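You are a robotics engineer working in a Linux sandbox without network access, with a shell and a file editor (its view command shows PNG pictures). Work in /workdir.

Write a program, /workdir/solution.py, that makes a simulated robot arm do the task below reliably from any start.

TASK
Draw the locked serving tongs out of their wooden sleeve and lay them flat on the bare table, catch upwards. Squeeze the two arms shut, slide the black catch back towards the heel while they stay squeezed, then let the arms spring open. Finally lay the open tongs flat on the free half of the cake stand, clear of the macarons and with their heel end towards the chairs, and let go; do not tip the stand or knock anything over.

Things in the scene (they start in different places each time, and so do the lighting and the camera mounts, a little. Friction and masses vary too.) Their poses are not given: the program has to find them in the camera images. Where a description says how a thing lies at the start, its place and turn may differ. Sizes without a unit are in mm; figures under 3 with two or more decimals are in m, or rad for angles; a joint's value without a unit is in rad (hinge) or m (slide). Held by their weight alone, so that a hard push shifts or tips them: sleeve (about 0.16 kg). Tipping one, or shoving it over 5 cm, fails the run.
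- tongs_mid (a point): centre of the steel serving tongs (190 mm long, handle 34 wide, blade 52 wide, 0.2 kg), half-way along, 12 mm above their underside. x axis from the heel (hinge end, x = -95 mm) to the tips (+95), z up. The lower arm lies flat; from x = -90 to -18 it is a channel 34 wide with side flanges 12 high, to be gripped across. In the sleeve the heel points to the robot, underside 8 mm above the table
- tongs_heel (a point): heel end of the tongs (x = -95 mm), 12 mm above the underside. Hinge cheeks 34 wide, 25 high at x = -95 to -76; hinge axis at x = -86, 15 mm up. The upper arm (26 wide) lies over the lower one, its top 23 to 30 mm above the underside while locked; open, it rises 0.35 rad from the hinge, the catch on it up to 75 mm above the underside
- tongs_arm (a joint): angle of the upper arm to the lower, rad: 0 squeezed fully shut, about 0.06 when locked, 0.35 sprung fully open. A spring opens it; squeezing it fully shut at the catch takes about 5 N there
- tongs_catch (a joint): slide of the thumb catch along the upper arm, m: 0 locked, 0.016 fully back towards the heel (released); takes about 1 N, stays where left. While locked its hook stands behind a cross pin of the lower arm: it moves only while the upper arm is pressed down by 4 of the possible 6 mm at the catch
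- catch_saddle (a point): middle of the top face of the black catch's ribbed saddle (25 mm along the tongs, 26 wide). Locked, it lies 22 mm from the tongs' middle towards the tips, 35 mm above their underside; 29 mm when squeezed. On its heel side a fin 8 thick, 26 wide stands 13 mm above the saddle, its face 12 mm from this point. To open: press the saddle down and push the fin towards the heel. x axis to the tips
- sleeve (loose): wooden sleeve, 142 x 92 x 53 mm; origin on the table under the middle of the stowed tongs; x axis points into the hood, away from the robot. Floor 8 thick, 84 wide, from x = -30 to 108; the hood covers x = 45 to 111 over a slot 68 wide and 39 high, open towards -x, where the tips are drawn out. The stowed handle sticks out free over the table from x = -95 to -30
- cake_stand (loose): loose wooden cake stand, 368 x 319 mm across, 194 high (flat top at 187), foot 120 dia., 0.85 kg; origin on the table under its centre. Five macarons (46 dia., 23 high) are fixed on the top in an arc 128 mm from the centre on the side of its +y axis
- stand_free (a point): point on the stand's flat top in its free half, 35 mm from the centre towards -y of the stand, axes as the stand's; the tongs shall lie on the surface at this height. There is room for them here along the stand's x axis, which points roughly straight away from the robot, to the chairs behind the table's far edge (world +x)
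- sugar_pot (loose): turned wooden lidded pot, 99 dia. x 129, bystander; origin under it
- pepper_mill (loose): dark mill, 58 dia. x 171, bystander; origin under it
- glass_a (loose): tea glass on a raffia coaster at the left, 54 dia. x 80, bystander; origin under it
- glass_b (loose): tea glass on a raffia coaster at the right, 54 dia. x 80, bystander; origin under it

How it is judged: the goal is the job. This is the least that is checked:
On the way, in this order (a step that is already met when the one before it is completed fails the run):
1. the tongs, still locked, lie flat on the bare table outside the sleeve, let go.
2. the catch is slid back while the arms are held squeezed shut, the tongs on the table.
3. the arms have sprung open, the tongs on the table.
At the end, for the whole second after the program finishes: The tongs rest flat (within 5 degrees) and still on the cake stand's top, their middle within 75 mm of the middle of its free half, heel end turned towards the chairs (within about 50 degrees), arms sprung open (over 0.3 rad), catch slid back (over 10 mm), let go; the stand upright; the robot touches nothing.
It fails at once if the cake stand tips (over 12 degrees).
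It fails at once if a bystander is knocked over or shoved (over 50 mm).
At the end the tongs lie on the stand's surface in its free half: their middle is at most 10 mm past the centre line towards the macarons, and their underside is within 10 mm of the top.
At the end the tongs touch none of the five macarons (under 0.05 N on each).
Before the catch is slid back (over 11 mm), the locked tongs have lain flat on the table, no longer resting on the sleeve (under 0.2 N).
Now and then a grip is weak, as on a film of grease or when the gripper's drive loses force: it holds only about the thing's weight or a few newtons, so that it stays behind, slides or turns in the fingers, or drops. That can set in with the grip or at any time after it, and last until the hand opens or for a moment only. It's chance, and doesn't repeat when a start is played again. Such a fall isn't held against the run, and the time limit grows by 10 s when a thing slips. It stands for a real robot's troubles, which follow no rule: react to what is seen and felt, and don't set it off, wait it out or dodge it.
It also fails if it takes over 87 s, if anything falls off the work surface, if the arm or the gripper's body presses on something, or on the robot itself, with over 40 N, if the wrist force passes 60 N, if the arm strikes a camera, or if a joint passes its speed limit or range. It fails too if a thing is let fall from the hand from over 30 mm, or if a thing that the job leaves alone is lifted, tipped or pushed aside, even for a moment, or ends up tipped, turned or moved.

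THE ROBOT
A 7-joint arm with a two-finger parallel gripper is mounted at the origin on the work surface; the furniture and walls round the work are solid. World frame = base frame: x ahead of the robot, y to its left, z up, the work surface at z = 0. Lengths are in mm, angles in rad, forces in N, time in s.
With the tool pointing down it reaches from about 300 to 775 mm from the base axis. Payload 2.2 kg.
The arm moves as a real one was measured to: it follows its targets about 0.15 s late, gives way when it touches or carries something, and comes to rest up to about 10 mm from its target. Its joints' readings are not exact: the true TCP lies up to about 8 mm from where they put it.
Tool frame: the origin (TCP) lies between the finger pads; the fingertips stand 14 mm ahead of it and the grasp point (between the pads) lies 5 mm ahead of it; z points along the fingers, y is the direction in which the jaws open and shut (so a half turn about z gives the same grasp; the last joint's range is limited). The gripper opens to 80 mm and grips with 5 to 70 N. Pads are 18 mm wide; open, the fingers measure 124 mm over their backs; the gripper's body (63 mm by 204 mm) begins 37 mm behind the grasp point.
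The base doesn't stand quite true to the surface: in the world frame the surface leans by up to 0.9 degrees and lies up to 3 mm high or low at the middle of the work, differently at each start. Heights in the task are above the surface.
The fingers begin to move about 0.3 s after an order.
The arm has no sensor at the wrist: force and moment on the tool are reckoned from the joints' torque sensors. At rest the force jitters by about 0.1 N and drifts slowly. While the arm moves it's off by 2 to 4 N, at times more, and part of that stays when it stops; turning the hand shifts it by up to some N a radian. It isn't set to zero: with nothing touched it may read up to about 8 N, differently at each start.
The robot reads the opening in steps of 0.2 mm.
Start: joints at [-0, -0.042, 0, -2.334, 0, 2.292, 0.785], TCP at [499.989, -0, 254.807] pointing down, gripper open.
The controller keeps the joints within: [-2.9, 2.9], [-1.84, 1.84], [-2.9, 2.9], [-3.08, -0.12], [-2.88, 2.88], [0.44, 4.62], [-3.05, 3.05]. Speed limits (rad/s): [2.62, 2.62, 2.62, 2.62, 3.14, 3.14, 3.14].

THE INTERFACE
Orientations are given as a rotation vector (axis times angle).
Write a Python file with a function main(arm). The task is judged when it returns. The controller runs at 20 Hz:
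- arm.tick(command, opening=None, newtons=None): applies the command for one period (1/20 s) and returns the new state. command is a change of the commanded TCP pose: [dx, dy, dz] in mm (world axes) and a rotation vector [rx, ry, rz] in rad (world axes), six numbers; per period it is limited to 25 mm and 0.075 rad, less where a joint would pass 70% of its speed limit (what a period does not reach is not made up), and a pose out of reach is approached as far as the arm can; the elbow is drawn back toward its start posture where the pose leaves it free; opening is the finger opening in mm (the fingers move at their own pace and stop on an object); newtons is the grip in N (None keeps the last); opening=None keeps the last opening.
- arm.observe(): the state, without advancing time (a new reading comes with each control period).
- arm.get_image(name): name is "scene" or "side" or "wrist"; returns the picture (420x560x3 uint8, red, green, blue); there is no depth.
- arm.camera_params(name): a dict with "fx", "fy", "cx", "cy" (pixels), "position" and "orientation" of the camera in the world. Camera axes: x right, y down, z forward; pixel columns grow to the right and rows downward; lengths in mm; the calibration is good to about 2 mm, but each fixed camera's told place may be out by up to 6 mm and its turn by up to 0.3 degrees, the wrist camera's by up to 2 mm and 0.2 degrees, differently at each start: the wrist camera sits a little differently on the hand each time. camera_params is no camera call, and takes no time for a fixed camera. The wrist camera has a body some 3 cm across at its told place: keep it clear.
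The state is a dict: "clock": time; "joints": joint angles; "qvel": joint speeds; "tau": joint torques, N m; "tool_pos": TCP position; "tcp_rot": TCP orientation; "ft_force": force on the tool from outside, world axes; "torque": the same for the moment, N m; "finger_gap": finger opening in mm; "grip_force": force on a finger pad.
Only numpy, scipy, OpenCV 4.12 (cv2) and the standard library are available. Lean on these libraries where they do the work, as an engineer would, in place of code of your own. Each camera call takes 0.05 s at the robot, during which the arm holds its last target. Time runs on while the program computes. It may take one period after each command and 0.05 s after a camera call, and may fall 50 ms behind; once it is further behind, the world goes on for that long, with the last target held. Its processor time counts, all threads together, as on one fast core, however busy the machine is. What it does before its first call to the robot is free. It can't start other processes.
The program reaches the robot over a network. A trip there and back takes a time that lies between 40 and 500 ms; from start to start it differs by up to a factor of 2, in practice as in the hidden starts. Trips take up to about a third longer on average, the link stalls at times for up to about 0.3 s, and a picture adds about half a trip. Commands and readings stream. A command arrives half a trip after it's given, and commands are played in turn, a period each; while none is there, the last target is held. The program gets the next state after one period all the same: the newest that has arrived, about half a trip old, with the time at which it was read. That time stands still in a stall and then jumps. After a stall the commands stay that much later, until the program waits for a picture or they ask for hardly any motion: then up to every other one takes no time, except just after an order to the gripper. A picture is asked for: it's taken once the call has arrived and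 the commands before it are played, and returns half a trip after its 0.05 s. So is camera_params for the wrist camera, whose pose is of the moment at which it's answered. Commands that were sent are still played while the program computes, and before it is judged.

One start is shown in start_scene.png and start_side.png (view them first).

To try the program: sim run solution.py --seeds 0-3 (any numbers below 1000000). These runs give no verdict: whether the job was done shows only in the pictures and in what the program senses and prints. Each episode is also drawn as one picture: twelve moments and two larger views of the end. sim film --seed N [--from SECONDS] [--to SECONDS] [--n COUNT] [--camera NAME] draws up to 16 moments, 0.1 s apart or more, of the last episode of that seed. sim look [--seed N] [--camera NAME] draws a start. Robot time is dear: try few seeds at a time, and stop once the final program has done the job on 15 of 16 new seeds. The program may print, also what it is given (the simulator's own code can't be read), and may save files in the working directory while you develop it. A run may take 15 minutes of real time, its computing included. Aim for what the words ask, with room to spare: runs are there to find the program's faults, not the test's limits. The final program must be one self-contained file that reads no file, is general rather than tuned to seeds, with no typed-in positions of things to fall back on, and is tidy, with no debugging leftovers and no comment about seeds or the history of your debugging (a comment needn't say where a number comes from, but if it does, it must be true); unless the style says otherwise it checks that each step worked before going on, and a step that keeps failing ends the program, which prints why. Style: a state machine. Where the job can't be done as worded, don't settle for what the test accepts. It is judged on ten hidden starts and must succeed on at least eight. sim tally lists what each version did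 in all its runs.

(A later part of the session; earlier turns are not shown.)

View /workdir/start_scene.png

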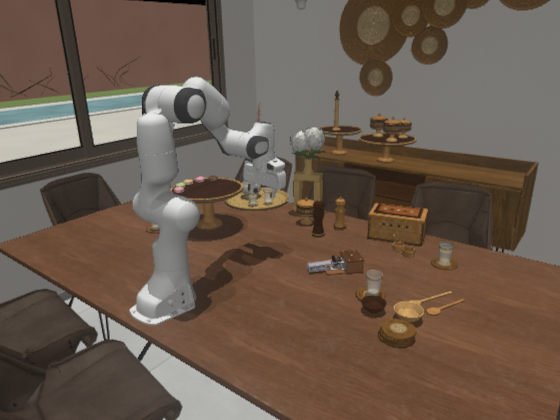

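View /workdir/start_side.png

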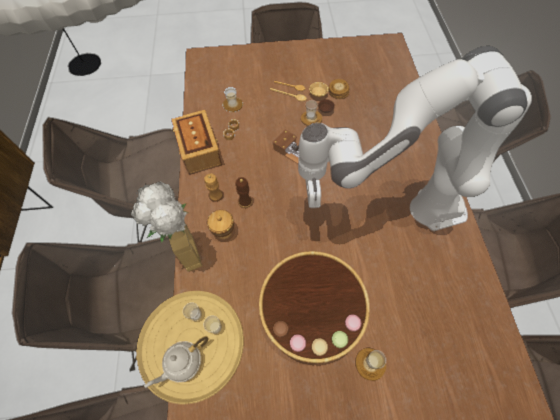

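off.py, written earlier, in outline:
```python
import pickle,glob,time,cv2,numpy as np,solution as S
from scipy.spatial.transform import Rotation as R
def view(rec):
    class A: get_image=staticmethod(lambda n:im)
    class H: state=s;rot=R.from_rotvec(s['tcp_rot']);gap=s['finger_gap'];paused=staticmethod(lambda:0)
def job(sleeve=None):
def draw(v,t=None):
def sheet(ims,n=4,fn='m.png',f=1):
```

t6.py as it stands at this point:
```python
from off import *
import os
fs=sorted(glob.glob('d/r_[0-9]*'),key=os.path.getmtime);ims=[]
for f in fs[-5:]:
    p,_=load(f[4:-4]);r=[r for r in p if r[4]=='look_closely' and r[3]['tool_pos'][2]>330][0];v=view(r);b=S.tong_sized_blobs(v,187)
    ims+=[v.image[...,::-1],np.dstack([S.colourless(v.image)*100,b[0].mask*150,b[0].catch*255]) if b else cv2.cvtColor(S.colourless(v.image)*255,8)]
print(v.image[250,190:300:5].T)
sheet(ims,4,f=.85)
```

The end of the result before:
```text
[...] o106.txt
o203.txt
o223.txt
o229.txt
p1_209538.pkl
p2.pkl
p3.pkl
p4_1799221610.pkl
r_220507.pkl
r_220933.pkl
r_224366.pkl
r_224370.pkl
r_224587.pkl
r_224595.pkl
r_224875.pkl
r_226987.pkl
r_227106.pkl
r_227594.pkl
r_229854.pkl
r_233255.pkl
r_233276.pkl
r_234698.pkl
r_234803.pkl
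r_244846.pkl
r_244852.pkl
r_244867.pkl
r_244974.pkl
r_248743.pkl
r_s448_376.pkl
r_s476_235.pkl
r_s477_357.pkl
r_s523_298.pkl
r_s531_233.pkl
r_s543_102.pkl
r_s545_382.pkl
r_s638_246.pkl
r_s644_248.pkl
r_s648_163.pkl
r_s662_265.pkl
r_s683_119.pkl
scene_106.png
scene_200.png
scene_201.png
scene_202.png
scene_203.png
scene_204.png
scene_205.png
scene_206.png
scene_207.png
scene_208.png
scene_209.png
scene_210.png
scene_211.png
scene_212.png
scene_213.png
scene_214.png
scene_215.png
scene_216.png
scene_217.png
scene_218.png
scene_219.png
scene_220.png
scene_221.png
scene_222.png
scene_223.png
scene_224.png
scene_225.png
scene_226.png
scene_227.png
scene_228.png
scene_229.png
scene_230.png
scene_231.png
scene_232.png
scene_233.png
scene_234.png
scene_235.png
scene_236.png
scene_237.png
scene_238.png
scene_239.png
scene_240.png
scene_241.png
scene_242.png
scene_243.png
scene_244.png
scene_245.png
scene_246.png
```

```bash
cd /workdir && sed -n 385,660p solution_dev.py
```

```bash
cd /workdir && sed -n 660,870p solution_dev.py
```

```text
        shape = Tongs(np.zeros(3), 0.0, angle=angle, slide=CATCH_TRAVEL * (angle == OPEN))
        middle = np.vstack(shape.pieces()[-2:]).mean(axis=0)
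        middle[0] += 7
        seen = self.view.on_plane(np.argwhere(self.catch)[:, ::-1].mean(axis=0)[None], height + middle[2])[0]
        yaws = np.arctan2(along[1], along[0]) + np.array([0, np.pi])
        return [replace(shape, pos=seen - attitude(yaw).apply(middle), yaw=yaw) for yaw in yaws]

    def _outline(self, pieces, hidden):
        """Points on the visible outline of pieces, as weights on their corners."""
        corners = self.view.project(np.vstack(pieces))
        blocked = self.view.silhouette(pieces) | hidden
        edges, first = [], 0
        for piece in pieces:
            hull = first + cv2.convexHull(corners[first:first + len(piece)].astype(np.float32),
                                          returnPoints=False)[:, 0]
            edges.append(np.c_[hull, np.roll(hull, -1)])
            first += len(piece)
        edges = np.vstack(edges)
        run = corners[edges[:, 1]] - corners[edges[:, 0]]
        length = np.linalg.norm(run, axis=1)
        count = np.minimum(np.round(length / 3), 80).astype(int)
        edge = np.repeat(np.arange(len(edges)), count)
        share = np.concatenate([(np.arange(n) + 0.5) / max(n, 1) for n in count])[:, None]
        outward = run[edge, ::-1] * [1, -1] / length[edge, None]
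        probe = np.round(corners[edges[edge, 0]] + run[edge] * share + 2 * outward).astype(int)
        keep = ndimage.map_coordinates(blocked, probe[:, ::-1].T, order=0, cval=1) == 0
        return edges[edge[keep], 0], edges[edge[keep], 1], share[keep]

    def _misses(self, tongs, outlines):
        pieces = tongs.pieces()
        misses = []
        for part, (a, b, share), distance in zip((pieces, pieces[-2:]), outlines, self.distances):
            corners = np.vstack(part)
            pixels = self.view.project(corners[a] * (1 - share) + corners[b] * share)
            misses.append(ndimage.map_coordinates(distance, pixels[:, ::-1].T, order=1, mode="nearest"))
        return np.concatenate(misses)

    def fit(self, guess, hood):
        """Moves guess until its outline lies on the blob's; hood(tongs) gives what may hide them."""
        def posed(x):
            return replace(guess, pos=x[:3], yaw=x[3] / 100, slide=x[4])

        start = x = np.r_[guess.pos, 100 * guess.yaw, guess.slide]
        for scale in (5.0, 2.0, 1.0):
            pieces = posed(x).pieces()
            hidden = cv2.dilate(self.view.silhouette(self.view.fingers + hood(posed(x))), square(5))
            outlines = self._outline(pieces, hidden), self._outline(pieces[-2:], hidden)
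            if len(outlines[0][0]) < 20:
                return replace(guess, match=0.0)
            weights = np.array([0.01, 0.01, 0.3, 0.01, 1.0]) * scale
            x = optimize.least_squares(lambda x: np.r_[self._misses(posed(x), outlines), (x - start) * weights],
                                       x, loss="soft_l1", f_scale=scale, max_nfev=5).x
        tongs = posed(x)
        drawn, seen = self.view.silhouette(tongs.pieces()) > hidden, self.mask > hidden
        overlap = (drawn & seen).sum() / max((drawn | seen).sum(), 1)
        if not -5 < tongs.slide < (CATCH_TRAVEL + 5 if tongs.angle == OPEN else CATCH_TRAVEL - 2):
            return replace(tongs, match=0.0)
        return replace(tongs, match=overlap * np.mean(np.abs(self._misses(tongs, outlines)) < 2.0))


def tong_sized_blobs(view, height):
    mask = colourless(view.image) > cv2.dilate(view.silhouette(view.fingers), square(3))
    count, labels, stats, centres = cv2.connectedComponentsWithStats(mask.astype(np.uint8))
    ranges = np.linalg.norm(view.on_plane(centres[1:], height + 20) - view.position, axis=1)
    areas = stats[1:, cv2.CC_STAT_AREA] * (ranges / view.focal[0]) ** 2
    return [Blob(view, (labels == 1 + i).astype(np.uint8)) for i in np.argsort(-areas) if 2000 < areas[i] < 22000][:3]


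def band_pass(image):
    return cv2.GaussianBlur(image, None, 3) - cv2.GaussianBlur(image, None, 9)


def shading_edges(view):
    """Brightness edges on whatever is colourless and not a finger."""
    inner = cv2.erode(colourless(view.image), square(9)) > view.silhouette(view.fingers)
    return np.clip(band_pass(np.log(view.image[..., 1].astype(np.float32) + 10)), -0.2, 0.2) * inner


def outline_edges(view):
    """The border of whatever is colourless and not a finger."""
    return band_pass(colourless(view.image).astype(np.float32)) * (view.silhouette(view.fingers) == 0)


class GripMark:
    """Remembers where the catch (or the handle, if the catch is held) shows just after a grasp."""
    RANGE = 90

    def __init__(self, view, tongs, by_catch):
        self.box = cv2.boundingRect(view.silhouette(tongs.pieces()[:1] if by_catch else tongs.pieces()[-2:]))
        self.axes = np.array([not by_catch, 1])  # a straight handle only shows shifts across itself
        self.look = outline_edges if by_catch else shading_edges
        x, y, width, height = self.box
        self.pattern = self.look(view)[y:y + height, x:x + width]

    def has_moved(self, view):
        x, y, width, height = self.box
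        area = np.pad(self.look(view), self.RANGE)[y:y + height + 2 * self.RANGE, x:x + width + 2 * self.RANGE]
        _, likeness, _, place = cv2.minMaxLoc(cv2.matchTemplate(area, self.pattern, cv2.TM_CCORR_NORMED))
        print("   mark", round(likeness, 2), np.subtract(place, self.RANGE))  #DEV
        return likeness < 0.5 or np.hypot(*np.subtract(place, self.RANGE) * self.axes) > 28


def find_droop(view, tongs, pivot):
    """The angle by which held tongs hang down about pivot (in their frame), from their silhouette."""
    hidden = view.silhouette(view.fingers)
    seen, centre = colourless(view.image) > hidden, tongs.place(pivot)

    def overlap(droop):
        turned = replace(tongs, pitch=tongs.pitch - droop)
        drawn = view.silhouette(replace(turned, pos=turned.pos + centre - turned.place(pivot)).pieces()) > hidden
        return (drawn & seen).sum() / max((drawn | seen).sum(), 1)

    return max(np.linspace(0, 2.3, 33), key=overlap)


def find_stand(view, table):
    """Finds the pale rim round the dark top, and the stand's turn from the macarons."""
    green = view.plan(table + STAND_TOP + 7)[..., 1].astype(np.float32)
    beyond = PLAN_CELL * np.hypot(*(np.indices((75, 75)) - 37)) - STAND_RADIUS
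    rings = [(beyond > a) & (beyond < b) for a, b in ((-RIM_WIDTH, 0), (-45, -RIM_WIDTH - 4), (4, 14))]
    rim, inside, outside = (cv2.filter2D(green, -1, ring / ring.sum()) for ring in rings)
    score = rim - np.maximum(inside, outside)
    centre = PLAN_XY[np.unravel_index(score.argmax(), score.shape)]
    offsets = PLAN_XY - centre
    radius = np.linalg.norm(offsets, axis=2)
    green = view.plan(table + STAND_TOP + 18)[..., 1]
    macarons = (radius > 105) & (radius < 146) & (green > 1.7 * np.median(green[radius < 95]))
    if score.max() < 15 or macarons.sum() < 80:
        raise StepFailed("the cake stand and its macarons are not to be seen")
    side = offsets[macarons].mean(axis=0)
    return Fixture(np.r_[centre, table], np.arctan2(side[1], side[0]) - np.pi / 2)


def find_bystanders(view, sleeve, stand):
    """Finds the pot, the mill and a glass, as far as they are in view, by discs of their colours."""
    red, green, blue = cv2.split(view.image.astype(np.float32) + 5)
    top = np.array([(x, y, z) for x, y in arc(0, 0, STAND_RADIUS + 20, count=25) for z in (170, 200)])
    known = [sleeve.place(piece) for piece in (HOOD, box(-36, 50, 0, 10, 48), box(-100, 50, 8, 58, 22))]
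    visible = 1 - view.silhouette(view.fingers + known + [stand.place(top)])
    yellow = blue / green < 0.75 * np.median(blue / green)
    dark = (green < 0.65 * np.percentile(green, 70)) & (green / red < 0.93 * np.median(green / red))
    # Colour, radius, height, least score, and the rings (height, radii, weight) that add up to the score.
    pot = yellow, 50, 129, 0.7, ((100, 0, 47, 1.0), (100, 54, 66, -1.0))
    mill = dark, 29, 171, 0.55, ((8, 0, 25, 0.4), (70, 0, 18, 0.2), (145, 0, 22, 0.4), (8, 32, 42, -0.3))
    glass = yellow, 28, 82, 0.6, ((3, 30, 45, 1.3), (3, 0, 16, -0.5), (3, 54, 66, -1.0))
    radius = PLAN_CELL * np.hypot(*(np.indices((29, 29)) - 14))
    found = []
    for colour, size, height, least, rings in (pot, mill, glass):
        layers = np.dstack([colour * visible, visible]).astype(np.float32)
        plans = {level: view.plan(sleeve.pos[2] + level, layers) for level in {ring[0] for ring in rings}}
        score = 0.0
        for level, inner, outer, weight in rings:
            ring = (radius >= inner) & (radius <= outer)
            shares = cv2.filter2D(plans[level], -1, ring / ring.sum())
            score = score + weight * shares[..., 0] / np.maximum(shares[..., 1], 0.4)
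        peaks = (score > least) & (score == ndimage.maximum_filter(score, 21))
        print("   by", size, PLAN_XY[peaks].tolist(), score[peaks] * 100, round(float(score.max()), 2))  #DEV
        found += [Obstacle(complex(*place), size, height) for place in PLAN_XY[peaks]]
    return found


def find_clutter(view, table):
    """Plan grid mask of what does not have the table's colour."""
    hue, saturation, _ = cv2.split(cv2.cvtColor(view.plan(table), cv2.COLOR_RGB2HSV).astype(np.float32))
    near = np.linalg.norm(PLAN_XY, axis=2) < 600
    richness = saturation / np.median(saturation[near])
    clutter = (np.abs(hue - np.median(hue[near])) > 3) | (richness < 0.6) | (richness > 1.3)
    return cv2.morphologyEx(clutter.astype(np.uint8), cv2.MORPH_OPEN, square(3)) > 0


# ---------------------------------------------------------------------------- planning
# Places and outlines seen from above are complex numbers x + iy.

# Where the fingertips go in the tongs' frame, the hand's turn against the tongs, and the width held.
Grip = namedtuple("Grip", "along height turn width")
HANDLE_GRIP = Grip(-42.0, 2.5, 0.0, 34.0)
HEEL_GRIP = Grip(-72.0, 2.5, 0.0, 34.0)  # keeps the hand's body behind the catch of the open tongs
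FIN_GRIPS = [Grip(4.7, 39.5, turn, 8.0) for turn in (-np.pi / 2, np.pi / 2)]  # the hand's body lies along the tongs

TONGS_OUTLINE = np.array([x + 1j * y for x in (-95, -50, 0, 50, 95) for y in (-26, 26)])
HAND_OUTLINE = np.array([x + 1j * y for x in (-32, 32) for y in (-102, -68, -34, 34, 68, 102)]
                        + [102j, -102j, 46, -46]  # the body's ends and the flange
                        + [complex(*point) for point in arc(65, -20, 17, -np.pi / 2, np.pi / 2, 5)])  # the camera
WRIST_OUTLINE = np.array([x + 1j * y for x in (-125, -88, -50) for y in (-90, 130)])  # x points away from the base


def flat(pos):
    return complex(pos[0], pos[1])


def hand_outline(grip):
    """The outline of the hand's body and camera in the frame of the tongs."""
    return grip.along + HAND_OUTLINE * np.exp(1j * grip.turn)


def room(obstacles, places, yaws, outline):
    """How far an outline stays from the nearest obstacle, for each of the poses."""
    points = np.asarray(places)[..., None] + np.exp(1j * np.asarray(yaws))[..., None] * outline
    return np.min([np.abs(points - thing.place).min(axis=-1) - thing.radius for thing in obstacles], axis=0)


def wrist_room(obstacles, hand_places):
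    """How far the arm's wrist stays from the tall obstacles when the fingertips are at the table."""
    return room([thing for thing in obstacles if thing.height > 160], hand_places, np.angle(hand_places), WRIST_OUTLINE)


def choose_draw_grip(tongs, distance, obstacles):
    """The handle if the hand has room beside it while drawing the tongs that far, or else the roomiest grip."""
    way = flat(tongs.pos) - np.exp(1j * tongs.yaw) * np.linspace(-10, distance, 8)

    def room_for(grip):
        turn = wrap(tongs.yaw + grip.turn - middle_yaw(*tongs.pos[:2]))
        least = room(obstacles, way, tongs.yaw, hand_outline(grip)).min() if abs(turn) < 2.7 else -np.inf
        if grip.turn:
            return least
        return min(least, wrist_room(obstacles, way + grip.along * np.exp(1j * tongs.yaw)).min())

    print("   rooms", [round(room_for(g)) if room_for(g) > -999 else None for g in [HANDLE_GRIP] + FIN_GRIPS])  #DEV
    return HANDLE_GRIP if room_for(HANDLE_GRIP) > 25 else max([HANDLE_GRIP] + FIN_GRIPS, key=room_for)


def choose_work_place(start, grip, stations, sleeve, obstacles, clutter, retreats):
    """A pose for the tongs on bare table, with room for the hand at the stations along them.

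    It is turned well towards the final pose and is reached freely from start, after
    backing off by one of the retreats. Returns the pose and that retreat.
    """
    local = sleeve.local(np.c_[PLAN_XY.reshape(-1, 2), np.zeros(clutter.size)]).reshape(*clutter.shape, 3)

    def sleeve_area(x0, margin=0):
        return (local[..., 0] > x0 - margin) & (local[..., 0] < 112 + margin) & (np.abs(local[..., 1]) < 47 + margin)

    def distances(blocked):
        return ndimage.distance_transform_edt(~blocked) * PLAN_CELL

    def crowding(free, places, yaws, outline, wanted):
        cells = (places[..., None] + np.exp(1j * yaws[..., None]) * outline - flat(PLAN_CORNER)) / PLAN_CELL
        nearest = ndimage.map_coordinates(free, [cells.real, cells.imag], order=0).min(axis=-1)
        return (np.maximum(wanted - nearest, 0) ** 2
                + 8 * np.maximum(wanted - room(obstacles, places, yaws, outline), 0) ** 2)

    x, y, yaws = np.meshgrid(np.arange(260, 620, 25.0), np.arange(-460, 140, 25.0), np.arange(0.1, 3.3, 0.3))
    places, turns, yaws = (x + 1j * y).ravel(), (yaws - middle_yaw(x, y)).ravel(), yaws.ravel()
    reach = np.abs(places + np.outer(stations, np.exp(1j * yaws)))
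    possible = (reach.min(axis=0) > 350) & (reach.max(axis=0) < 620) & (turns > 0.5) & (turns + max(grip.turn, 0) < 2.5)
    places, yaws = places[possible], yaws[possible]

    clutter = clutter & ~sleeve_area(-100, 15)
    off_clutter, off_hood, off_sleeve = (distances(clutter | sleeve_area(x0)) for x0 in (np.inf, 44, -30))
    cost = (4 * crowding(off_sleeve, places, yaws, TONGS_OUTLINE, 60)
            + 2 * crowding(off_hood, places, yaws, np.add.outer(stations, HAND_OUTLINE).ravel(), 55)
            + 16 * np.maximum(45 - wrist_room(obstacles, places + stations[0] * np.exp(1j * yaws)), 0) ** 2
            + 60 * (np.pi - yaws) + 0.2 * np.abs(places - obstacles[0].place) + 0.2 * np.abs(places - flat(start.pos)))
    shortlist = np.argsort(cost)[:250]
    places, yaws, cost = places[shortlist], yaws[shortlist], cost[shortlist]

    def way_cost(retreat):
        held = flat(start.place([grip.along - retreat, 0, 0]))
        share = np.linspace(0, 0.92, 12)[:, None]
        way_yaws = (hand_yaw(start.yaw + grip.turn, start.pos) - grip.turn) * (1 - share) + yaws * share
        way = held + share * (places + grip.along * np.exp(1j * yaws) - held) - grip.along * np.exp(1j * way_yaws)
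        return (3 * retreat + 1e6 * (retreat > 0 and abs(held) < 350)
                + (crowding(off_hood, way, way_yaws, TONGS_OUTLINE, 25)
                   + crowding(off_clutter, way, way_yaws, hand_outline(grip), 35)).sum(axis=0))

    totals = np.array([cost + way_cost(retreat) for retreat in retreats])
    retreat, best = np.unravel_index(totals.argmin(), totals.shape)
    print("   plan", retreats[retreat], round(totals.min()), round(cost[best]))  #DEV
    return Tongs(np.array([places[best].real, places[best].imag, sleeve.pos[2]]), yaws[best]), retreats[retreat]


# ---------------------------------------------------------------------------- the job

GRIP_FORCE = 65.0
SERVING_PLACE = np.array([-14.0, -40.0, STAND_TOP])  # in the stand's frame; puts the grip nearly over the foot
MACARONS = np.array([(x, y, 0.0) for x, y in arc(0, 0, 128, np.pi / 2 - 0.98, np.pi / 2 + 0.98, 5)])
```

```text
MACARONS = np.array([(x, y, 0.0) for x, y in arc(0, 0, 128, np.pi / 2 - 0.98, np.pi / 2 + 0.98, 5)])
SURVEY_POSES = ((490.0, -250.0, 490.0), (400.0, -180.0, 450.0), (590.0, -230.0, 450.0))  # viewpoints for the hand
GOOD_MATCH = 0.55
SLID_BACK = 12.0
STEEP = 1.2  # a droop beyond which the tongs would jam between hand and table
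STANDING = 1.8  # the droop at which open tongs stand on both tips
MAX_FAILURES = 4


class Impossible(Exception):
    """The job cannot go on from how things lie."""


class Job:
    """The state machine: each state is a method that returns the next state."""

    def __init__(self, arm):
        self.arm, self.hand = arm, Hand(arm)
        self.wrist = arm.camera_params("wrist")
        self.hand.paused()
        to_tool = self.hand.rot.inv()
        self.mount_pos = to_tool.apply(self.wrist["position"] - self.hand.state["tool_pos"])
        self.mount_rot = to_tool * Rotation.from_rotvec(self.wrist["orientation"])
        self.table = 0.0
        self.sleeve = self.stand = self.clutter = None
        self.obstacles = []  # the stand, then the bystanders
        self.tongs = None  # as last seen or laid down
        self.located = False  # whether they have been seen from close by since they were last touched
        self.felt = None  # a point of the table whose height is known by touch
        self.grip = self.mark = None  # how the tongs are held, and how that looks
        self.failures = Counter()

    def run(self):
        state = self.survey
        while state:
            print(f"{self.hand.state['clock']:5.1f} s  {state.__name__}")
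            try:
                state = state()
            except StepFailed as failure:
                print(f"         {state.__name__} failed: {failure}")
                self.failures[state.__name__] += 1
                if self.failures[state.__name__] >= MAX_FAILURES:
                    raise Impossible(f"{state.__name__} keeps failing ({failure})") from failure
                state = self.recovery(state)

    def recovery(self, failed):
        """The state to go on with after a failed one."""
        self.hand.watch = None
        self.hand.brake()
        if self.sleeve is None:
            return self.survey
        if self.grip:
            return self.put_back
        if self.located:
            return self.next_task()
        return self.search if failed == self.inspect else self.inspect

    def next_task(self):
        """The state that suits the tongs as they were just seen."""
        ready = self.tongs.angle == OPEN and self.tongs.slide > SLID_BACK
        if self.on_stand(self.tongs):
            if not ready:
                raise Impossible("the tongs lie on the stand with their catch forward")
            return self.pick_up if self.serving_fault() else None
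        if ready:
            return self.pick_up
        return self.draw_out if self.on_sleeve(self.tongs) else self.unlock

    # ------------------------------------------------------------------------ looking

    def wrist_view(self):
        image = self.arm.get_image("wrist")
        self.hand.paused()
        pos, rot, half = self.hand.state["tool_pos"], self.hand.rot, self.hand.gap / 2
        finger = np.array([(x, half + y, z) for x in (-11, 11) for y, z in ((-3, 15), (15, 15), (-3, -35), (34, -35))])
        return View(image, self.wrist, pos + rot.apply(self.mount_pos), rot * self.mount_rot,
                    [pos + rot.apply(finger * [1, side, 1]) for side in (1, -1)])

    def side_view(self):
        image, params = self.arm.get_image("side"), self.arm.camera_params("side")
        self.hand.paused()
        return View(image, params, np.array(params["position"]), Rotation.from_rotvec(params["orientation"]))

    def hood(self, tongs):
        sleeve = self.sleeve or Fixture(tongs.pos - UP * SLEEVE_FLOOR, tongs.yaw)
        return [sleeve.place(HOOD)]

    def best_fit(self, view, height, angles, expected=None):
        """The best fitting tongs in a wrist view, trying first where they are expected."""
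        best = Tongs(np.zeros(3), 0.0)
        for blob in tong_sized_blobs(view, height):
            guesses = [guess for angle in angles for guess in blob.guesses(height, angle)]
            for guess in ([expected] if expected else []) + guesses:
                best = max(best, blob.fit(guess, self.hood), key=lambda tongs: tongs.match)
                if best.match > 0.8:
                    return best
        return best

    def look_closely(self):
        """Updates the tongs' pose, angle and catch from above where they are expected."""
        hand, expected = self.hand, self.tongs
        along, above, angles = (20, 175, (LOCKED, OPEN)) if self.sleeve else (0, 135, (LOCKED,))
        above = max(above, self.clear_height(expected.pos, 105) - expected.pos[2])
        self.rise_to(max(expected.pos[2] + 90, self.clear_height(hand.pos, 115) - 40))
        hand.step(OFF, opening=80)
        self.go_to(expected.pos + along * heading(expected.yaw) + UP * above, expected.yaw)
        hand.come_to_rest()
        hand.wait_for(lambda: hand.gap > 75, 0.8, OFF)
        tongs = self.best_fit(self.wrist_view(), expected.pos[2], angles, expected)
        if tongs.match < GOOD_MATCH:
            raise StepFailed("the tongs are not seen lying flat where they should")
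        print("  ", tongs, "moved", tongs.pos - expected.pos)  #DEV
        if self.felt is not None and np.all(np.abs(tongs.pos - self.felt) < [80, 80, 7]):
            tongs.pos[2] = self.felt[2]
        self.tongs, self.located = tongs, True

    def on_sleeve(self, tongs):
        points = self.sleeve.local(tongs.place([(x, 0, 0) for x in range(-95, 96, 10)]))
        return bool(np.any((points[:, 0] > -36) & (points[:, 0] < 118) & (np.abs(points[:, 1]) < 70)))

    def on_stand(self, tongs):
        return tongs.pos[2] > self.table + STAND_TOP / 2

    def from_stand(self, point):
        return np.linalg.norm((point - self.stand.pos)[..., :2], axis=-1)

    def work_place(self, stations, retreats=(0,)):
        return choose_work_place(self.held_tongs(), self.grip, stations, self.sleeve, self.obstacles, self.clutter,
                                 retreats)

    def clear_height(self, pos, reach):
        """A height above every obstacle within reach of pos."""
        heights = [thing.height + 20 for thing in self.obstacles if abs(thing.place - flat(pos)) < thing.radius + reach]
        return self.table + max(heights, default=0)

    def serving_pose(self):
        goal = Tongs(self.stand.place(SERVING_PLACE), np.pi + np.clip(self.stand.yaw, -0.35, 0.35))
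        too_far = np.clip(abs(flat(goal.place([HEEL_GRIP.along, 0, 0]))) - 750, 0, 22)
        return replace(goal, pos=goal.place([too_far, 0, 0]))

    def serving_fault(self):
        """What is wrong with how the tongs lie on the stand, or None."""
        middle = self.stand.local(self.tongs.pos)
        outline = self.tongs.place([(x, y, 0) for x in range(-95, 96, 19) for y in (-26, 26)])
        if middle[1] > -10 or np.hypot(middle[0], middle[1] + 35) > 55:
            return "they are not in the middle of the free half"
        if abs(wrap(self.tongs.yaw - np.pi)) > 0.65:
            return "their heel is not towards the chairs"
        if np.linalg.norm((outline[:, None] - self.stand.place(MACARONS))[..., :2], axis=2).min() < 38:
            return "they are close to a macaron"
        if self.from_stand(outline).max() > STAND_RADIUS - RIM_WIDTH:
            return "they reach the rim"
        return None

    # ------------------------------------------------------------------------ handling

    def go_to(self, pos, yaw, pitch=0.0, speed=200.0, servo=OFF):
        self.hand.move(pos, hand_yaw(yaw, pos), pitch, speed, servo)

    def rise_to(self, height):
        if self.hand.pos[2] < height - 15:
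            self.hand.move(np.r_[self.hand.pos[:2], height], pitch=0.0)

    def in_hand(self):
        """The fingertips in the frame of the held tongs."""
        return np.array([self.grip.along, 0, self.grip.height])

    def held_tongs(self):
        """Where the tongs are if they have not slipped."""
        rot = self.hand.rot * attitude(self.grip.turn, roll=np.pi)
        yaw, pitch, _ = rot.as_euler("ZYX") * [1, -1, 1]
        return replace(self.tongs, pos=self.hand.tip - rot.apply(self.in_hand()), yaw=yaw, pitch=pitch)

    def grasp(self, grip):
        """Takes that grip on the tongs and starts watching it."""
        hand, tongs = self.hand, self.tongs
        target = tongs.place([grip.along, 0, grip.height])
        if not self.on_stand(tongs) and room(self.obstacles, flat(tongs.pos), tongs.yaw, hand_outline(grip)) < -14:
            raise Impossible("the hand cannot get at the tongs without knocking something")
        self.located = False
        hand.step(OFF, opening=grip.width + (16 if grip.turn else 30))
        if grip.turn:
            self.go_to(np.r_[target[:2], max(hand.pos[2], self.clear_height(target, 130) - 40)], tongs.yaw + grip.turn)
        self.go_to(target + UP * 75, tongs.yaw + grip.turn)
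        hand.move(target + UP * 14, speed=55, servo=LEVEL)
        if grip.turn:
            hand.wait(hand.delay, LEVEL)
        if hand.feel_down(target[2], 22, 6.0):
            hand.hold_height(1.5)
            if hand.pos[2] > target[2] + 8:
                raise StepFailed("the fingers met something on their way down")
        hand.wait_for(lambda: np.abs(hand.pos - hand.tip).max() < 1.5, 1.5)
        self.grip = grip._replace(height=grip.height + hand.tip[2] - target[2])
        self.close()
        print("   grasped", hand.tip - target, hand.gap, hand.state["grip_force"])  #DEV
        hand.watch = self.feel_grip
        self.feel_grip()
        self.mark = GripMark(self.wrist_view(), self.held_tongs(), by_catch=bool(grip.turn))

    def close(self):
        hand = self.hand
        hand.step(OFF, opening=0, newtons=GRIP_FORCE)
        hand.wait_for(lambda: hand.state["grip_force"] > 0.7 * GRIP_FORCE or hand.gap < self.grip.width / 2, 1.8, OFF)
        hand.wait(2, OFF)

    def feel_grip(self):
        if abs(self.hand.gap - self.grip.width) > 3:
            raise Slipped(f"the fingers stand {self.hand.gap:.0f} mm apart instead of {self.grip.width:.0f}")
        if self.hand.state["grip_force"] < 0.65 * GRIP_FORCE:
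            raise Slipped(f"the grip's force is only {self.hand.state['grip_force']:.0f} N")
```

```bash
cd /workdir && sed -n 355,386p solution_dev.py; cat > t7.py <<'E'
from off import *
import os,sys,pickle
fs=sorted(glob.glob('d/r_[0-9]*'),key=os.path.getmtime);ims=[]
for f in fs:
    p,_=load(f[4:-4])
    for r in p:
        if r[4]=='look_closely' and r[3]['tool_pos'][2]>330:
            im=r[1].astype(float);w=im[...,0]-im[...,2];s=w/(im[...,0]+im[...,2]+10)
            print(f,np.percentile(w,[30,50,70]),np.percentile(s,[30,50,70])*100)
p,_=load('248743')
rs=[r for r in p if r[4]=='look_closely' and r[3]['tool_pos'][2]>330]
for r in rs[:2]:
    im=r[1].astype(float);w=im[...,0]-im[...,2];s=w/(im[...,0]+im[...,2]+10)
    ims+=[r[1][...,::-1],cv2.applyColorMap(np.clip(s*600,0,255).astype(np.uint8),2),cv2.applyColorMap(np.clip(w*6,0,255).astype(np.uint8),2)]
sheet(ims,3)
E
python3 t7.py
```

View /workdir/m.png

```text

def colourless(image):
    """Mask of what is steel, grey or black rather than wood."""
    red, blue = image[..., 0].astype(np.float32), image[..., 2].astype(np.float32)
    warmth = red - blue
    share = warmth / (red + blue + 10)
    core = (share < np.clip(0.55 * np.percentile(share[::4, ::4], 70), 0.14, 0.21)).astype(np.uint8)
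    edge = (cv2.dilate(core, square(5)) > 0) & (warmth < 0.5 * cv2.dilate(warmth, square(5))) & (share < 0.3)
    return ((cv2.erode(core, square(5)) > 0) | edge | ((core > 0) & (warmth < 12))).astype(np.uint8)


class Blob:
    """A colourless region that may be the tongs, and its dark part that would be the catch."""

    def __init__(self, view, mask):
        self.view = view
        green = view.image[..., 1]
        dark = ((mask > 0) & (green < 0.55 * np.percentile(green[mask > 0], 50))).astype(np.uint8)
        dark = cv2.morphologyEx(cv2.morphologyEx(dark, cv2.MORPH_OPEN, square(2)), cv2.MORPH_CLOSE, square(9))
        count, labels, stats, _ = cv2.connectedComponentsWithStats(dark)
        self.catch = (labels == 1 + stats[1:, cv2.CC_STAT_AREA].argmax()).astype(np.uint8) if count > 1 else dark
        self.mask = cv2.morphologyEx(mask, cv2.MORPH_CLOSE, square(3)) | self.catch
        self.distances = signed_distance(self.mask), signed_distance(self.catch)

    def guesses(self, height, angle):
        """Flat lying poses, one for each way round, that put the catch on the dark part."""
        if not self.catch.any():
            return []
        spread = self.view.on_plane(np.argwhere(self.mask)[::5, ::-1], height + 20)
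        along = np.linalg.eigh(np.cov(spread[:, :2].T))[1][:, 1]
        shape = Tongs(np.zeros(3), 0.0, angle=angle, slide=CATCH_TRAVEL * (angle == OPEN))
        middle = np.vstack(shape.pieces()[-2:]).mean(axis=0)
d/r_224366.pkl [39. 65. 74.] [42.6 48.9 54. ]
d/r_224370.pkl [28. 54. 64.] [36.5 40.8 46.6]
d/r_224587.pkl [41. 56. 67.] [37.1 44.4 50. ]
d/r_224595.pkl [46. 58. 65.] [38.8 47.  50.8]
d/r_224875.pkl [43. 61. 67.] [39.  48.9 52.5]
d/r_226987.pkl [39. 65. 74.] [42.5 48.8 54. ]
d/r_227106.pkl [28. 54. 64.] [36.4 40.8 46.6]
d/r_227594.pkl [43. 61. 67.] [39.  48.8 52.5]
d/r_229854.pkl [28. 54. 64.] [36.4 40.8 46.6]
d/r_233255.pkl [41. 67. 76.] [42.9 48.7 53.8]
d/r_234698.pkl [28. 54. 64.] [36.4 40.7 46.6]
d/r_234803.pkl [41. 57. 67.] [36.9 43.9 49.5]
d/r_244846.pkl [47. 56. 62.] [33.  42.6 47. ]
d/r_244852.pkl [58. 66. 74.] [44.5 50.4 53.2]
d/r_244867.pkl [39. 57. 66.] [36.7 42.6 46.9]
d/r_244974.pkl [51. 60. 67.] [38.7 44.6 48. ]
d/r_248743.pkl [49. 59. 67.] [31.7 41.8 47.3]
d/r_248743.pkl [49. 59. 66.] [31.9 41.9 47.4]
```

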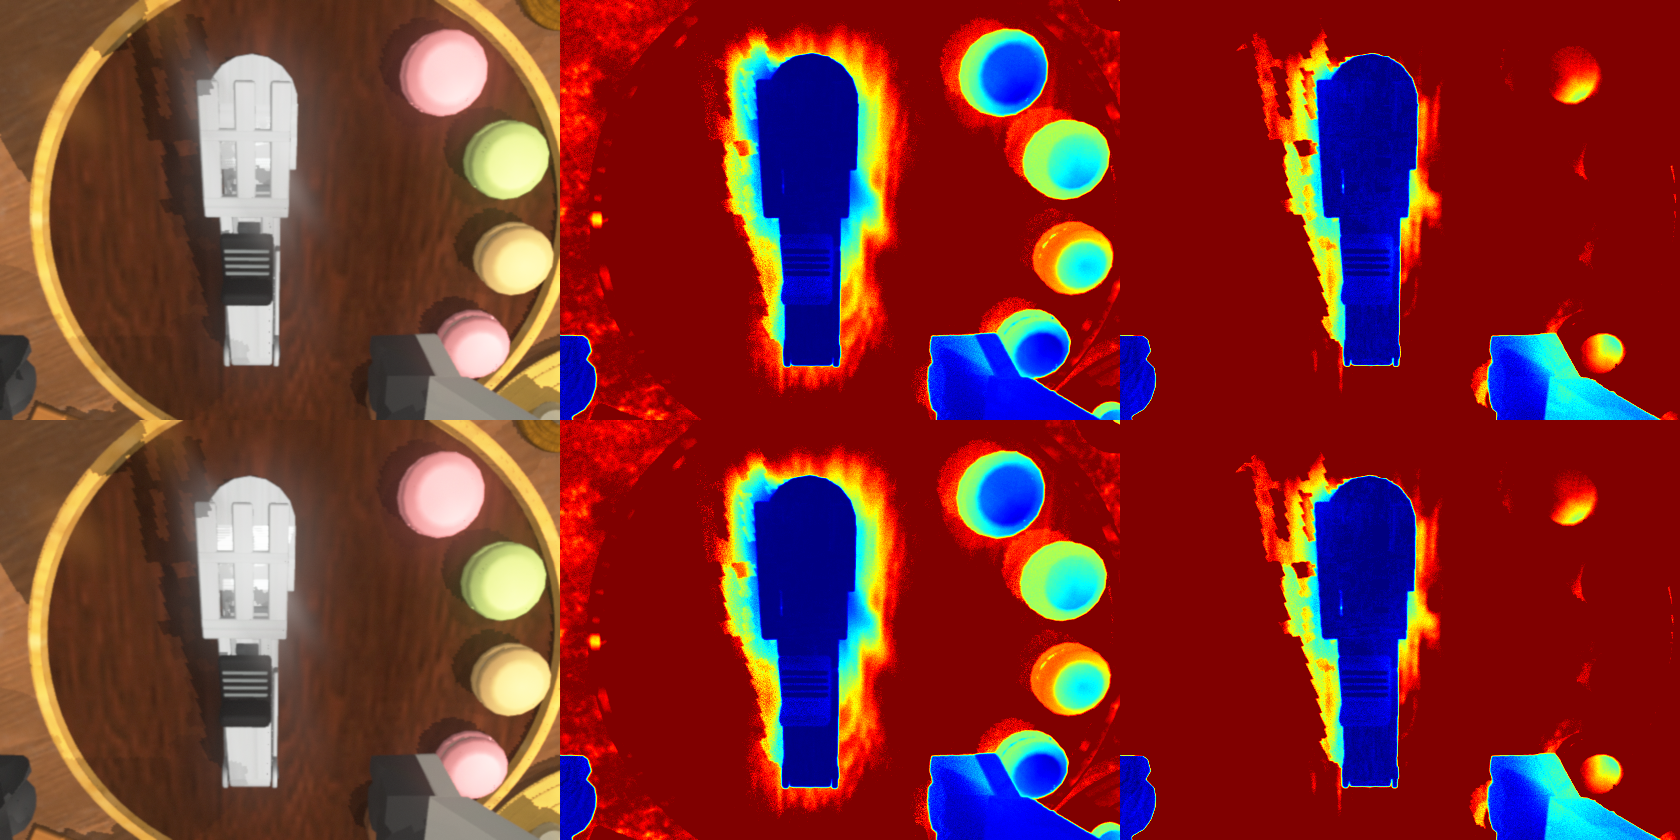

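```bash
cd /workdir && cat > t8.py <<'E'
from off import *
import os
loose=S.colourless
def strict(k):
    def f(image):
        w=image[...,0].astype(np.float32)-image[...,2]
        return (loose(image)&(w<k*np.percentile(w[::4,::4],70))).astype(np.uint8)
    return f
fs=sorted(glob.glob('d/r_[0-9]*'),key=os.path.getmtime)
for f in fs:
    p,_=load(f[4:-4])
    sl=None
    for r in p:
        if r[4] not in('look_closely','survey') or r[0]!='wrist': continue
        z=r[3]['tool_pos'][2];v=view(r);h=187 if 330<z and r[4]!='survey' else 8 if sl is None else 0
        out=[]
        for c in (loose,strict(.17),strict(.25),strict(.33),strict(.45)):
            S.colourless=c
            t=job(sl).best_fit(v,h,(S.LOCKED,) if sl is None else (S.LOCKED,S.OPEN));out.append(f'{t.match:.2f}/{t.slide:4.1f}/{t.pos[2]:5.1f}')
            if c is loose: t0=t
        if sl is None and r[4]=='look_closely': sl=S.Fixture(t0.pos-S.UP*8,t0.yaw)
        print(f[4:-4],r[4][:4],h,*out,sep='  ')
E
python3 t8.py
```

```text
220933  surv  8  0.90/ 0.3/  6.5  0.00/ 0.0/  0.0  0.62/-0.6/  5.1  0.88/ 0.6/  5.5  0.90/ 0.6/  6.5
224366  surv  8  0.96/ 0.9/  4.3  0.91/ 0.7/  6.2  0.94/ 0.8/  4.9  0.95/ 0.8/  5.0  0.96/ 1.0/  4.1
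224366  look  8  0.95/ 0.9/  3.6  0.95/ 1.0/  2.7  0.96/ 0.6/  2.8  0.96/ 1.1/  3.4  0.96/ 0.8/  3.6
224366  look  0  0.92/ 0.0/ -2.3  0.96/ 0.1/ -5.8  0.96/ 0.3/ -5.3  0.96/ 0.1/ -4.3  0.97/ 0.2/ -4.6
224366  look  0  0.95/16.7/ -5.1  0.95/17.1/ -6.6  0.94/16.9/ -6.0  0.95/17.0/ -5.7  0.95/16.7/ -5.5
224366  look  187  0.92/15.0/188.8  0.92/16.7/185.1  0.94/15.7/187.6  0.93/15.5/188.0  0.92/15.3/188.5
224370  surv  8  0.96/ 0.8/  6.5  0.92/ 1.0/  4.1  0.94/ 1.0/  4.5  0.94/ 0.5/  5.1  0.96/ 0.8/  5.8
224370  look  8  0.93/ 0.5/  5.6  0.92/ 0.6/  4.3  0.92/ 0.6/  4.9  0.92/ 0.5/  5.4  0.93/ 0.5/  5.8
224370  look  0  0.96/-0.6/ -3.9  0.94/-0.4/ -4.0  0.96/-0.3/ -4.1  0.93/-0.7/ -2.5  0.96/-0.5/ -4.1
224370  look  0  0.90/14.7/ -3.2  0.90/15.2/ -4.7  0.89/14.8/ -3.6  0.90/15.0/ -3.9  0.90/14.7/ -3.2
224370  look  187  0.87/14.0/187.8  0.87/15.4/185.1  0.89/14.9/186.7  0.89/14.6/187.1  0.88/14.2/187.5
224587  surv  8  0.97/ 0.6/  9.7  0.92/ 0.0/  7.6  0.95/ 0.7/  7.4  0.95/ 0.1/  7.5  0.96/ 0.0/  8.3
224587  look  8  0.91/ 0.0/ 10.7  0.91/ 0.1/  9.3  0.91/ 0.1/ 10.3  0.92/ 0.1/ 10.5  0.91/ 0.0/ 10.6
224587  look  0  0.96/ 0.7/  2.0  0.93/ 0.2/  1.1  0.96/ 0.5/  2.0  0.95/ 0.4/  2.4  0.96/ 0.8/  2.4
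224587  look  0  0.92/17.4/  1.3  0.88/17.9/ -0.1  0.89/17.5/  0.3  0.88/17.2/  0.1  0.89/17.6/  0.5
224587  look  0  0.87/17.0/  0.5  0.90/17.5/  0.5  0.89/17.8/  0.4  0.92/17.2/  1.1  0.93/17.2/  1.7
224587  look  187  0.91/15.9/189.0  0.89/16.3/187.6  0.89/16.0/188.2  0.91/15.9/188.9  0.91/15.8/189.1
224595  surv  8  0.96/ 0.7/  8.8  0.93/ 1.0/  4.2  0.94/ 0.9/  6.0  0.95/ 1.0/  5.1  0.96/ 0.6/  7.7
224595  look  8  0.97/ 1.1/  5.5  0.97/ 0.9/  3.8  0.97/ 0.8/  4.4  0.97/ 0.8/  4.6  0.97/ 1.2/  5.3
224595  look  0  0.97/ 0.1/ -0.7  0.96/ 0.0/ -2.8  0.93/-0.1/ -1.0  0.96/ 0.0/ -1.7  0.96/ 0.1/ -1.0
224595  look  0  0.91/15.2/ -0.7  0.89/15.8/ -2.3  0.89/15.0/ -1.3  0.90/15.2/ -0.9  0.91/15.9/ -1.5
224595  look  0  0.91/15.4/ -1.6  0.90/16.0/ -3.2  0.90/15.8/ -2.6  0.90/15.3/ -1.3  0.91/15.8/ -1.8
224595  look  187  0.90/14.1/191.3  0.89/15.3/188.4  0.88/14.8/189.4  0.88/14.4/190.2  0.90/14.2/191.0
224875  surv  8  0.96/ 0.1/ 10.6  0.94/ 0.8/  6.0  0.94/-0.0/  7.6  0.96/ 0.1/  7.8  0.96/ 0.1/  8.3
224875  look  8  0.94/ 0.6/ 11.7  0.94/ 0.3/ 10.0  0.95/ 0.0/  9.9  0.94/ 0.2/ 11.3  0.94/ 0.4/ 11.6
224875  look  0  0.96/ 0.7/  2.6  0.94/ 0.9/  0.7  0.94/ 1.1/  1.2  0.96/ 1.1/  3.3  0.95/ 0.6/  2.1
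224875  look  0  0.90/18.4/  1.5  0.90/18.4/  0.8  0.91/18.0/  1.7  0.90/18.6/  1.0  0.91/18.2/  1.6
224875  look  187  0.92/16.1/193.7  0.93/16.7/191.9  0.93/16.5/192.7  0.94/16.2/193.3  0.93/16.0/193.7
226987  surv  8  0.96/ 0.9/  4.3  0.91/ 0.7/  6.2  0.94/ 0.8/  4.9  0.95/ 0.8/  5.0  0.96/ 1.0/  4.1
226987  look  8  0.96/ 0.9/  4.0  0.96/ 1.1/  2.7  0.96/ 1.1/  3.7  0.96/ 0.9/  3.8  0.96/ 0.9/  3.7
226987  look  0  0.95/ 0.1/ -3.1  0.97/ 0.7/ -5.7  0.97/ 0.4/ -4.4  0.98/ 0.6/ -4.5  0.94/ 0.0/ -2.7
226987  look  0  0.94/16.3/ -3.9  0.95/16.8/ -5.6  0.95/16.7/ -5.0  0.95/16.3/ -3.9  0.91/15.7/ -2.3
226987  look  187  0.94/15.3/188.7  0.95/16.8/185.1  0.95/15.8/187.4  0.95/15.7/187.9  0.95/15.5/188.5
227106  surv  8  0.96/ 0.8/  6.5  0.92/ 1.0/  4.1  0.94/ 1.0/  4.5  0.94/ 0.5/  5.1  0.96/ 0.8/  5.8
227106  look  8  0.93/ 0.3/  5.7  0.92/ 0.5/  4.4  0.93/ 0.4/  4.7  0.93/ 0.4/  4.9  0.93/ 0.4/  5.6
227106  look  0  0.94/-1.0/ -3.5  0.96/-0.4/ -5.3  0.96/-0.4/ -4.5  0.96/-0.6/ -4.2  0.94/-0.4/ -3.3
227106  look  0  0.90/14.8/ -4.3  0.89/15.4/ -5.1  0.90/15.3/ -4.6  0.87/14.9/ -3.0  0.90/15.1/ -3.9
227106  look  0  0.89/14.8/ -3.9  0.90/15.2/ -5.7  0.90/14.9/ -4.7  0.90/14.9/ -4.2  0.90/15.0/ -4.3
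227106  look  187  0.87/14.2/187.8  0.86/15.2/185.4  0.88/15.1/186.6  0.87/14.6/187.1  0.87/14.5/187.5
227594  surv  8  0.96/ 0.1/ 10.6  0.94/ 0.8/  6.0  0.94/-0.0/  7.6  0.96/ 0.1/  7.8  0.96/ 0.1/  8.3
227594  look  8  0.93/ 0.1/ 11.3  0.93/ 0.1/ 10.2  0.94/ 0.3/ 10.7  0.93/ 0.5/ 11.3  0.93/ 0.4/ 11.3
227594  look  0  0.92/ 3.9/  7.6  0.94/ 4.4/  4.0  0.66/ 1.2/  0.6  0.91/ 3.7/  4.9  0.93/ 4.2/  5.8
227594  look  0  0.97/ 0.9/  3.4  0.97/ 1.1/  1.7  0.96/ 1.2/  2.2  0.96/ 1.3/  2.1  0.97/ 0.8/  4.4
227594  look  0  0.93/17.5/  3.2  0.93/18.3/  1.3  0.92/18.4/  1.5  0.90/18.5/  1.5  0.93/18.0/  2.8
227594  look  187  0.92/16.1/193.8  0.92/16.7/191.8  0.93/16.6/192.5  0.93/16.2/193.3  0.93/16.0/193.8
229854  surv  8  0.96/ 0.8/  6.5  0.92/ 1.0/  4.1  0.94/ 1.0/  4.5  0.94/ 0.5/  5.1  0.96/ 0.8/  5.8
229854  look  8  0.93/ 0.3/  5.7  0.92/ 0.5/  4.4  0.93/ 0.4/  4.7  0.93/ 0.4/  4.9  0.93/ 0.4/  5.6
229854  look  0  0.96/-0.8/ -3.7  0.96/-0.4/ -5.6  0.96/-0.5/ -5.0  0.96/-0.6/ -4.5  0.96/-0.7/ -4.5
229854  look  0  0.89/14.4/ -3.2  0.89/15.2/ -5.7  0.92/15.3/ -5.1  0.90/14.9/ -4.9  0.89/14.8/ -3.3
229854  look  187  0.88/14.0/187.8  0.86/15.2/185.4  0.90/14.9/186.7  0.88/14.6/187.2  0.87/13.9/187.9
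233255  surv  8  0.96/ 0.9/  4.3  0.91/ 0.7/  6.2  0.94/ 0.8/  4.9  0.95/ 0.8/  5.0  0.96/ 1.0/  4.1
233255  look  8  0.96/ 0.9/  3.8  0.96/ 0.9/  2.5  0.96/ 0.8/  3.3  0.96/ 0.9/  3.2  0.95/ 0.9/  3.6
233255  look  0  0.94/ 0.1/ -4.1  0.95/ 0.5/ -6.1  0.96/ 0.3/ -5.9  0.95/ 0.3/ -4.8  0.86/-0.1/ -1.3
233255  look  0  0.80/14.5/ -1.0  0.88/16.1/ -4.9  0.81/15.3/ -2.5  0.92/15.9/ -4.4  0.94/16.4/ -4.9
233255  look  0  0.87/15.1/ -0.9  0.95/16.6/ -6.1  0.93/16.0/ -4.3  0.90/15.6/ -2.9  0.93/15.7/ -3.1
233255  look  187  0.92/14.8/189.0  0.93/16.4/185.1  0.95/15.5/187.4  0.95/15.4/188.2  0.93/15.1/188.7
233276  surv  8  0.97/ 0.6/  9.7  0.92/ 0.0/  7.6  0.95/ 0.7/  7.4  0.95/ 0.1/  7.5  0.96/ 0.0/  8.3
233276  look  8  0.91/ 0.3/ 11.3  0.91/ 0.3/  9.5  0.92/ 0.2/  9.9  0.91/ 0.2/ 10.8  0.91/ 0.2/ 11.1
233276  look  0  0.95/ 0.6/  2.9  0.91/ 0.2/  0.4  0.95/ 0.7/  1.9  0.96/ 0.5/  2.9  0.96/ 0.6/  2.7
233276  look  0  0.86/18.0/  0.8  0.88/18.4/ -0.1  0.88/18.0/  0.7  0.88/18.2/  0.5  0.91/17.0/  2.3
233276  look  0  0.00/ 0.0/  0.0  0.00/ 0.0/  0.0  0.00/ 0.0/  0.0  0.00/ 0.0/  0.0  0.00/ 0.0/  0.0
234698  surv  8  0.96/ 0.8/  6.5  0.92/ 1.0/  4.1  0.94/ 1.0/  4.5  0.94/ 0.5/  5.1  0.96/ 0.8/  5.8
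234698  look  8  0.93/ 0.4/  5.7  0.92/ 0.6/  4.5  0.93/ 0.6/  4.7  0.93/ 0.5/  5.3  0.93/ 0.4/  5.6
234698  look  0  0.97/-0.5/ -4.4  0.96/-0.4/ -6.2  0.96/-0.3/ -4.9  0.96/-0.6/ -4.6  0.96/-0.7/ -3.8
234698  look  0  0.89/14.5/ -3.6  0.89/15.1/ -5.5  0.91/15.2/ -4.9  0.90/15.2/ -5.4  0.90/15.0/ -4.8
234698  look  0  0.86/14.0/ -1.2  0.90/15.1/ -4.5  0.91/14.9/ -4.3  0.91/14.9/ -3.7  0.91/14.6/ -2.9
234698  look  187  0.86/13.8/188.1  0.85/15.4/185.3  0.89/14.2/187.3  0.89/14.3/187.4  0.87/14.4/187.6
234803  surv  8  0.97/ 0.6/  9.7  0.92/ 0.0/  7.6  0.95/ 0.7/  7.4  0.95/ 0.1/  7.5  0.96/ 0.0/  8.3
234803  look  8  0.91/ 0.3/ 11.3  0.91/ 0.3/  9.5  0.92/ 0.2/  9.9  0.91/ 0.2/ 10.8  0.91/ 0.2/ 11.1
234803  look  0  0.95/ 0.6/  2.9  0.91/ 0.2/  0.4  0.95/ 0.7/  1.9  0.96/ 0.5/  2.9  0.96/ 0.6/  2.7
234803  look  0  0.86/18.0/  0.8  0.88/18.4/ -0.1  0.88/18.0/  0.7  0.88/18.2/  0.5  0.91/17.0/  2.3
234803  look  0  0.90/14.8/  5.9  0.87/17.2/  0.9  0.82/16.9/  0.4  0.86/15.6/  3.7  0.84/15.9/  3.3
234803  look  0  0.90/15.3/  5.4  0.89/16.4/  3.1  0.91/15.7/  4.5  0.92/14.9/  5.6  0.86/16.1/  3.8
234803  look  187  0.93/16.0/188.8  0.91/16.4/187.2  0.92/16.2/188.1  0.93/16.0/188.6  0.93/16.0/188.8
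244846  surv  8  0.97/ 0.4/  7.1  0.93/ 0.6/  5.7  0.95/ 0.5/  6.5  0.96/ 0.6/  7.4  0.96/ 0.8/  8.6
244846  look  8  0.96/ 0.7/  6.1  0.80/ 0.5/  3.7  0.90/ 0.5/  5.9  0.94/ 0.9/  5.7  0.96/ 0.7/  6.2
244846  look  0  0.88/-0.1/ -1.1  0.92/-0.1/ -5.2  0.92/ 0.2/ -3.0  0.96/ 0.1/ -3.7  0.89/ 0.1/ -2.2
244846  look  0  0.85/15.6/ -1.9  0.94/17.0/ -5.3  0.94/16.7/ -4.4  0.92/16.2/ -3.3  0.82/15.2/ -0.7
244846  look  187  0.82/14.6/191.3  0.88/15.4/188.9  0.89/15.1/190.1  0.85/14.9/190.8  0.83/15.1/191.0
244852  surv  8  0.93/ 0.3/  6.2  0.86/ 1.1/  5.6  0.88/ 0.7/  8.3  0.93/ 0.6/  6.7  0.91/ 0.7/  6.8
244852  look  8  0.97/ 1.0/  6.9  0.94/ 1.3/  3.5  0.96/ 1.1/  5.2  0.97/ 1.1/  5.7  0.97/ 1.1/  6.5
244852  look  0  0.94/ 1.2/  0.1  0.90/ 1.0/ -0.6  0.94/ 1.3/ -0.5  0.95/ 1.4/ -0.3  0.94/ 1.3/ -0.1
244852  look  0  0.92/16.8/  0.0  0.91/17.3/ -2.1  0.92/17.1/ -0.8  0.92/16.8/ -0.3  0.92/16.9/ -0.1
244852  look  187  0.94/16.3/188.5  0.00/ 0.0/  0.0  0.90/17.6/184.6  0.94/17.0/186.4  0.94/16.3/188.2
244867  surv  8  0.95/ 0.2/  8.3  0.90/ 0.1/  8.0  0.94/ 0.6/  5.7  0.95/ 0.4/  7.5  0.96/ 0.1/  8.1
244867  look  8  0.93/ 0.1/  9.9  0.95/ 0.1/  8.6  0.93/ 0.6/  9.9  0.94/ 0.5/  9.9  0.93/ 0.4/ 10.6
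244867  look  0  0.92/ 0.8/  1.0  0.92/ 0.9/  0.1  0.93/ 0.9/  0.2  0.94/ 0.8/  0.2  0.93/ 0.8/  0.6
244867  look  0  0.92/16.7/  0.2  0.83/17.0/ -0.4  0.87/16.9/ -0.2  0.92/16.6/  0.0  0.92/16.6/  0.2
244867  look  187  0.80/15.8/186.3  0.75/16.0/184.6  0.75/15.9/185.2  0.78/15.9/186.0  0.80/15.7/186.4
244974  surv  8  0.96/ 0.1/  7.6  0.89/ 0.3/  7.6  0.93/ 1.1/  6.2  0.94/ 1.0/  4.3  0.95/ 0.7/  6.0
244974  look  8  0.97/ 1.0/  4.5  0.97/ 1.0/  3.2  0.98/ 0.9/  4.1  0.98/ 1.1/  4.5  0.97/ 0.9/  4.7
244974  look  0  0.96/-0.1/ -1.6  0.96/ 0.2/ -3.2  0.97/ 0.0/ -3.5  0.96/ 0.1/ -2.4  0.96/-0.0/ -1.2
244974  look  0  0.91/14.9/ -0.7  0.87/15.2/ -2.4  0.89/15.6/ -2.5  0.88/14.8/ -0.9  0.89/14.8/ -0.3
244974  look  0  0.92/14.9/ -1.1  0.86/14.5/ -1.3  0.93/15.2/ -2.1  0.92/14.8/ -1.2  0.91/15.1/ -1.3
244974  look  187  0.75/15.1/186.1  0.74/16.1/182.6  0.77/16.3/183.6  0.74/15.7/185.1  0.74/15.3/186.0
248743  surv  8  0.82/-0.2/  7.5  0.00/ 0.0/  0.0  0.68/-1.2/  4.0  0.75/ 1.0/  3.6  0.83/ 0.2/  7.9
248743  look  8  0.88/-0.2/  6.1  0.22/ 3.7/  0.9  0.76/ 0.2/  5.3  0.88/ 0.3/  6.5  0.86/-0.5/  4.5
248743  look  0  0.88/ 0.7/ -0.4  0.86/ 0.8/ -2.0  0.91/ 0.6/ -0.7  0.91/ 0.8/ -0.7  0.88/ 0.8/ -0.4
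248743  look  0  0.81/16.9/ -0.3  0.82/17.4/ -2.3  0.89/17.5/ -2.0  0.82/16.8/ -0.1  0.88/17.5/ -1.7
248743  look  187  0.36/ 9.9/196.0  0.88/16.4/185.8  0.79/16.3/187.0  0.66/15.6/188.8  0.51/13.9/191.2
248743  look  187  0.38/12.2/194.1  0.89/16.7/185.6  0.79/16.4/187.0  0.67/16.1/188.3  0.48/14.1/191.3
```

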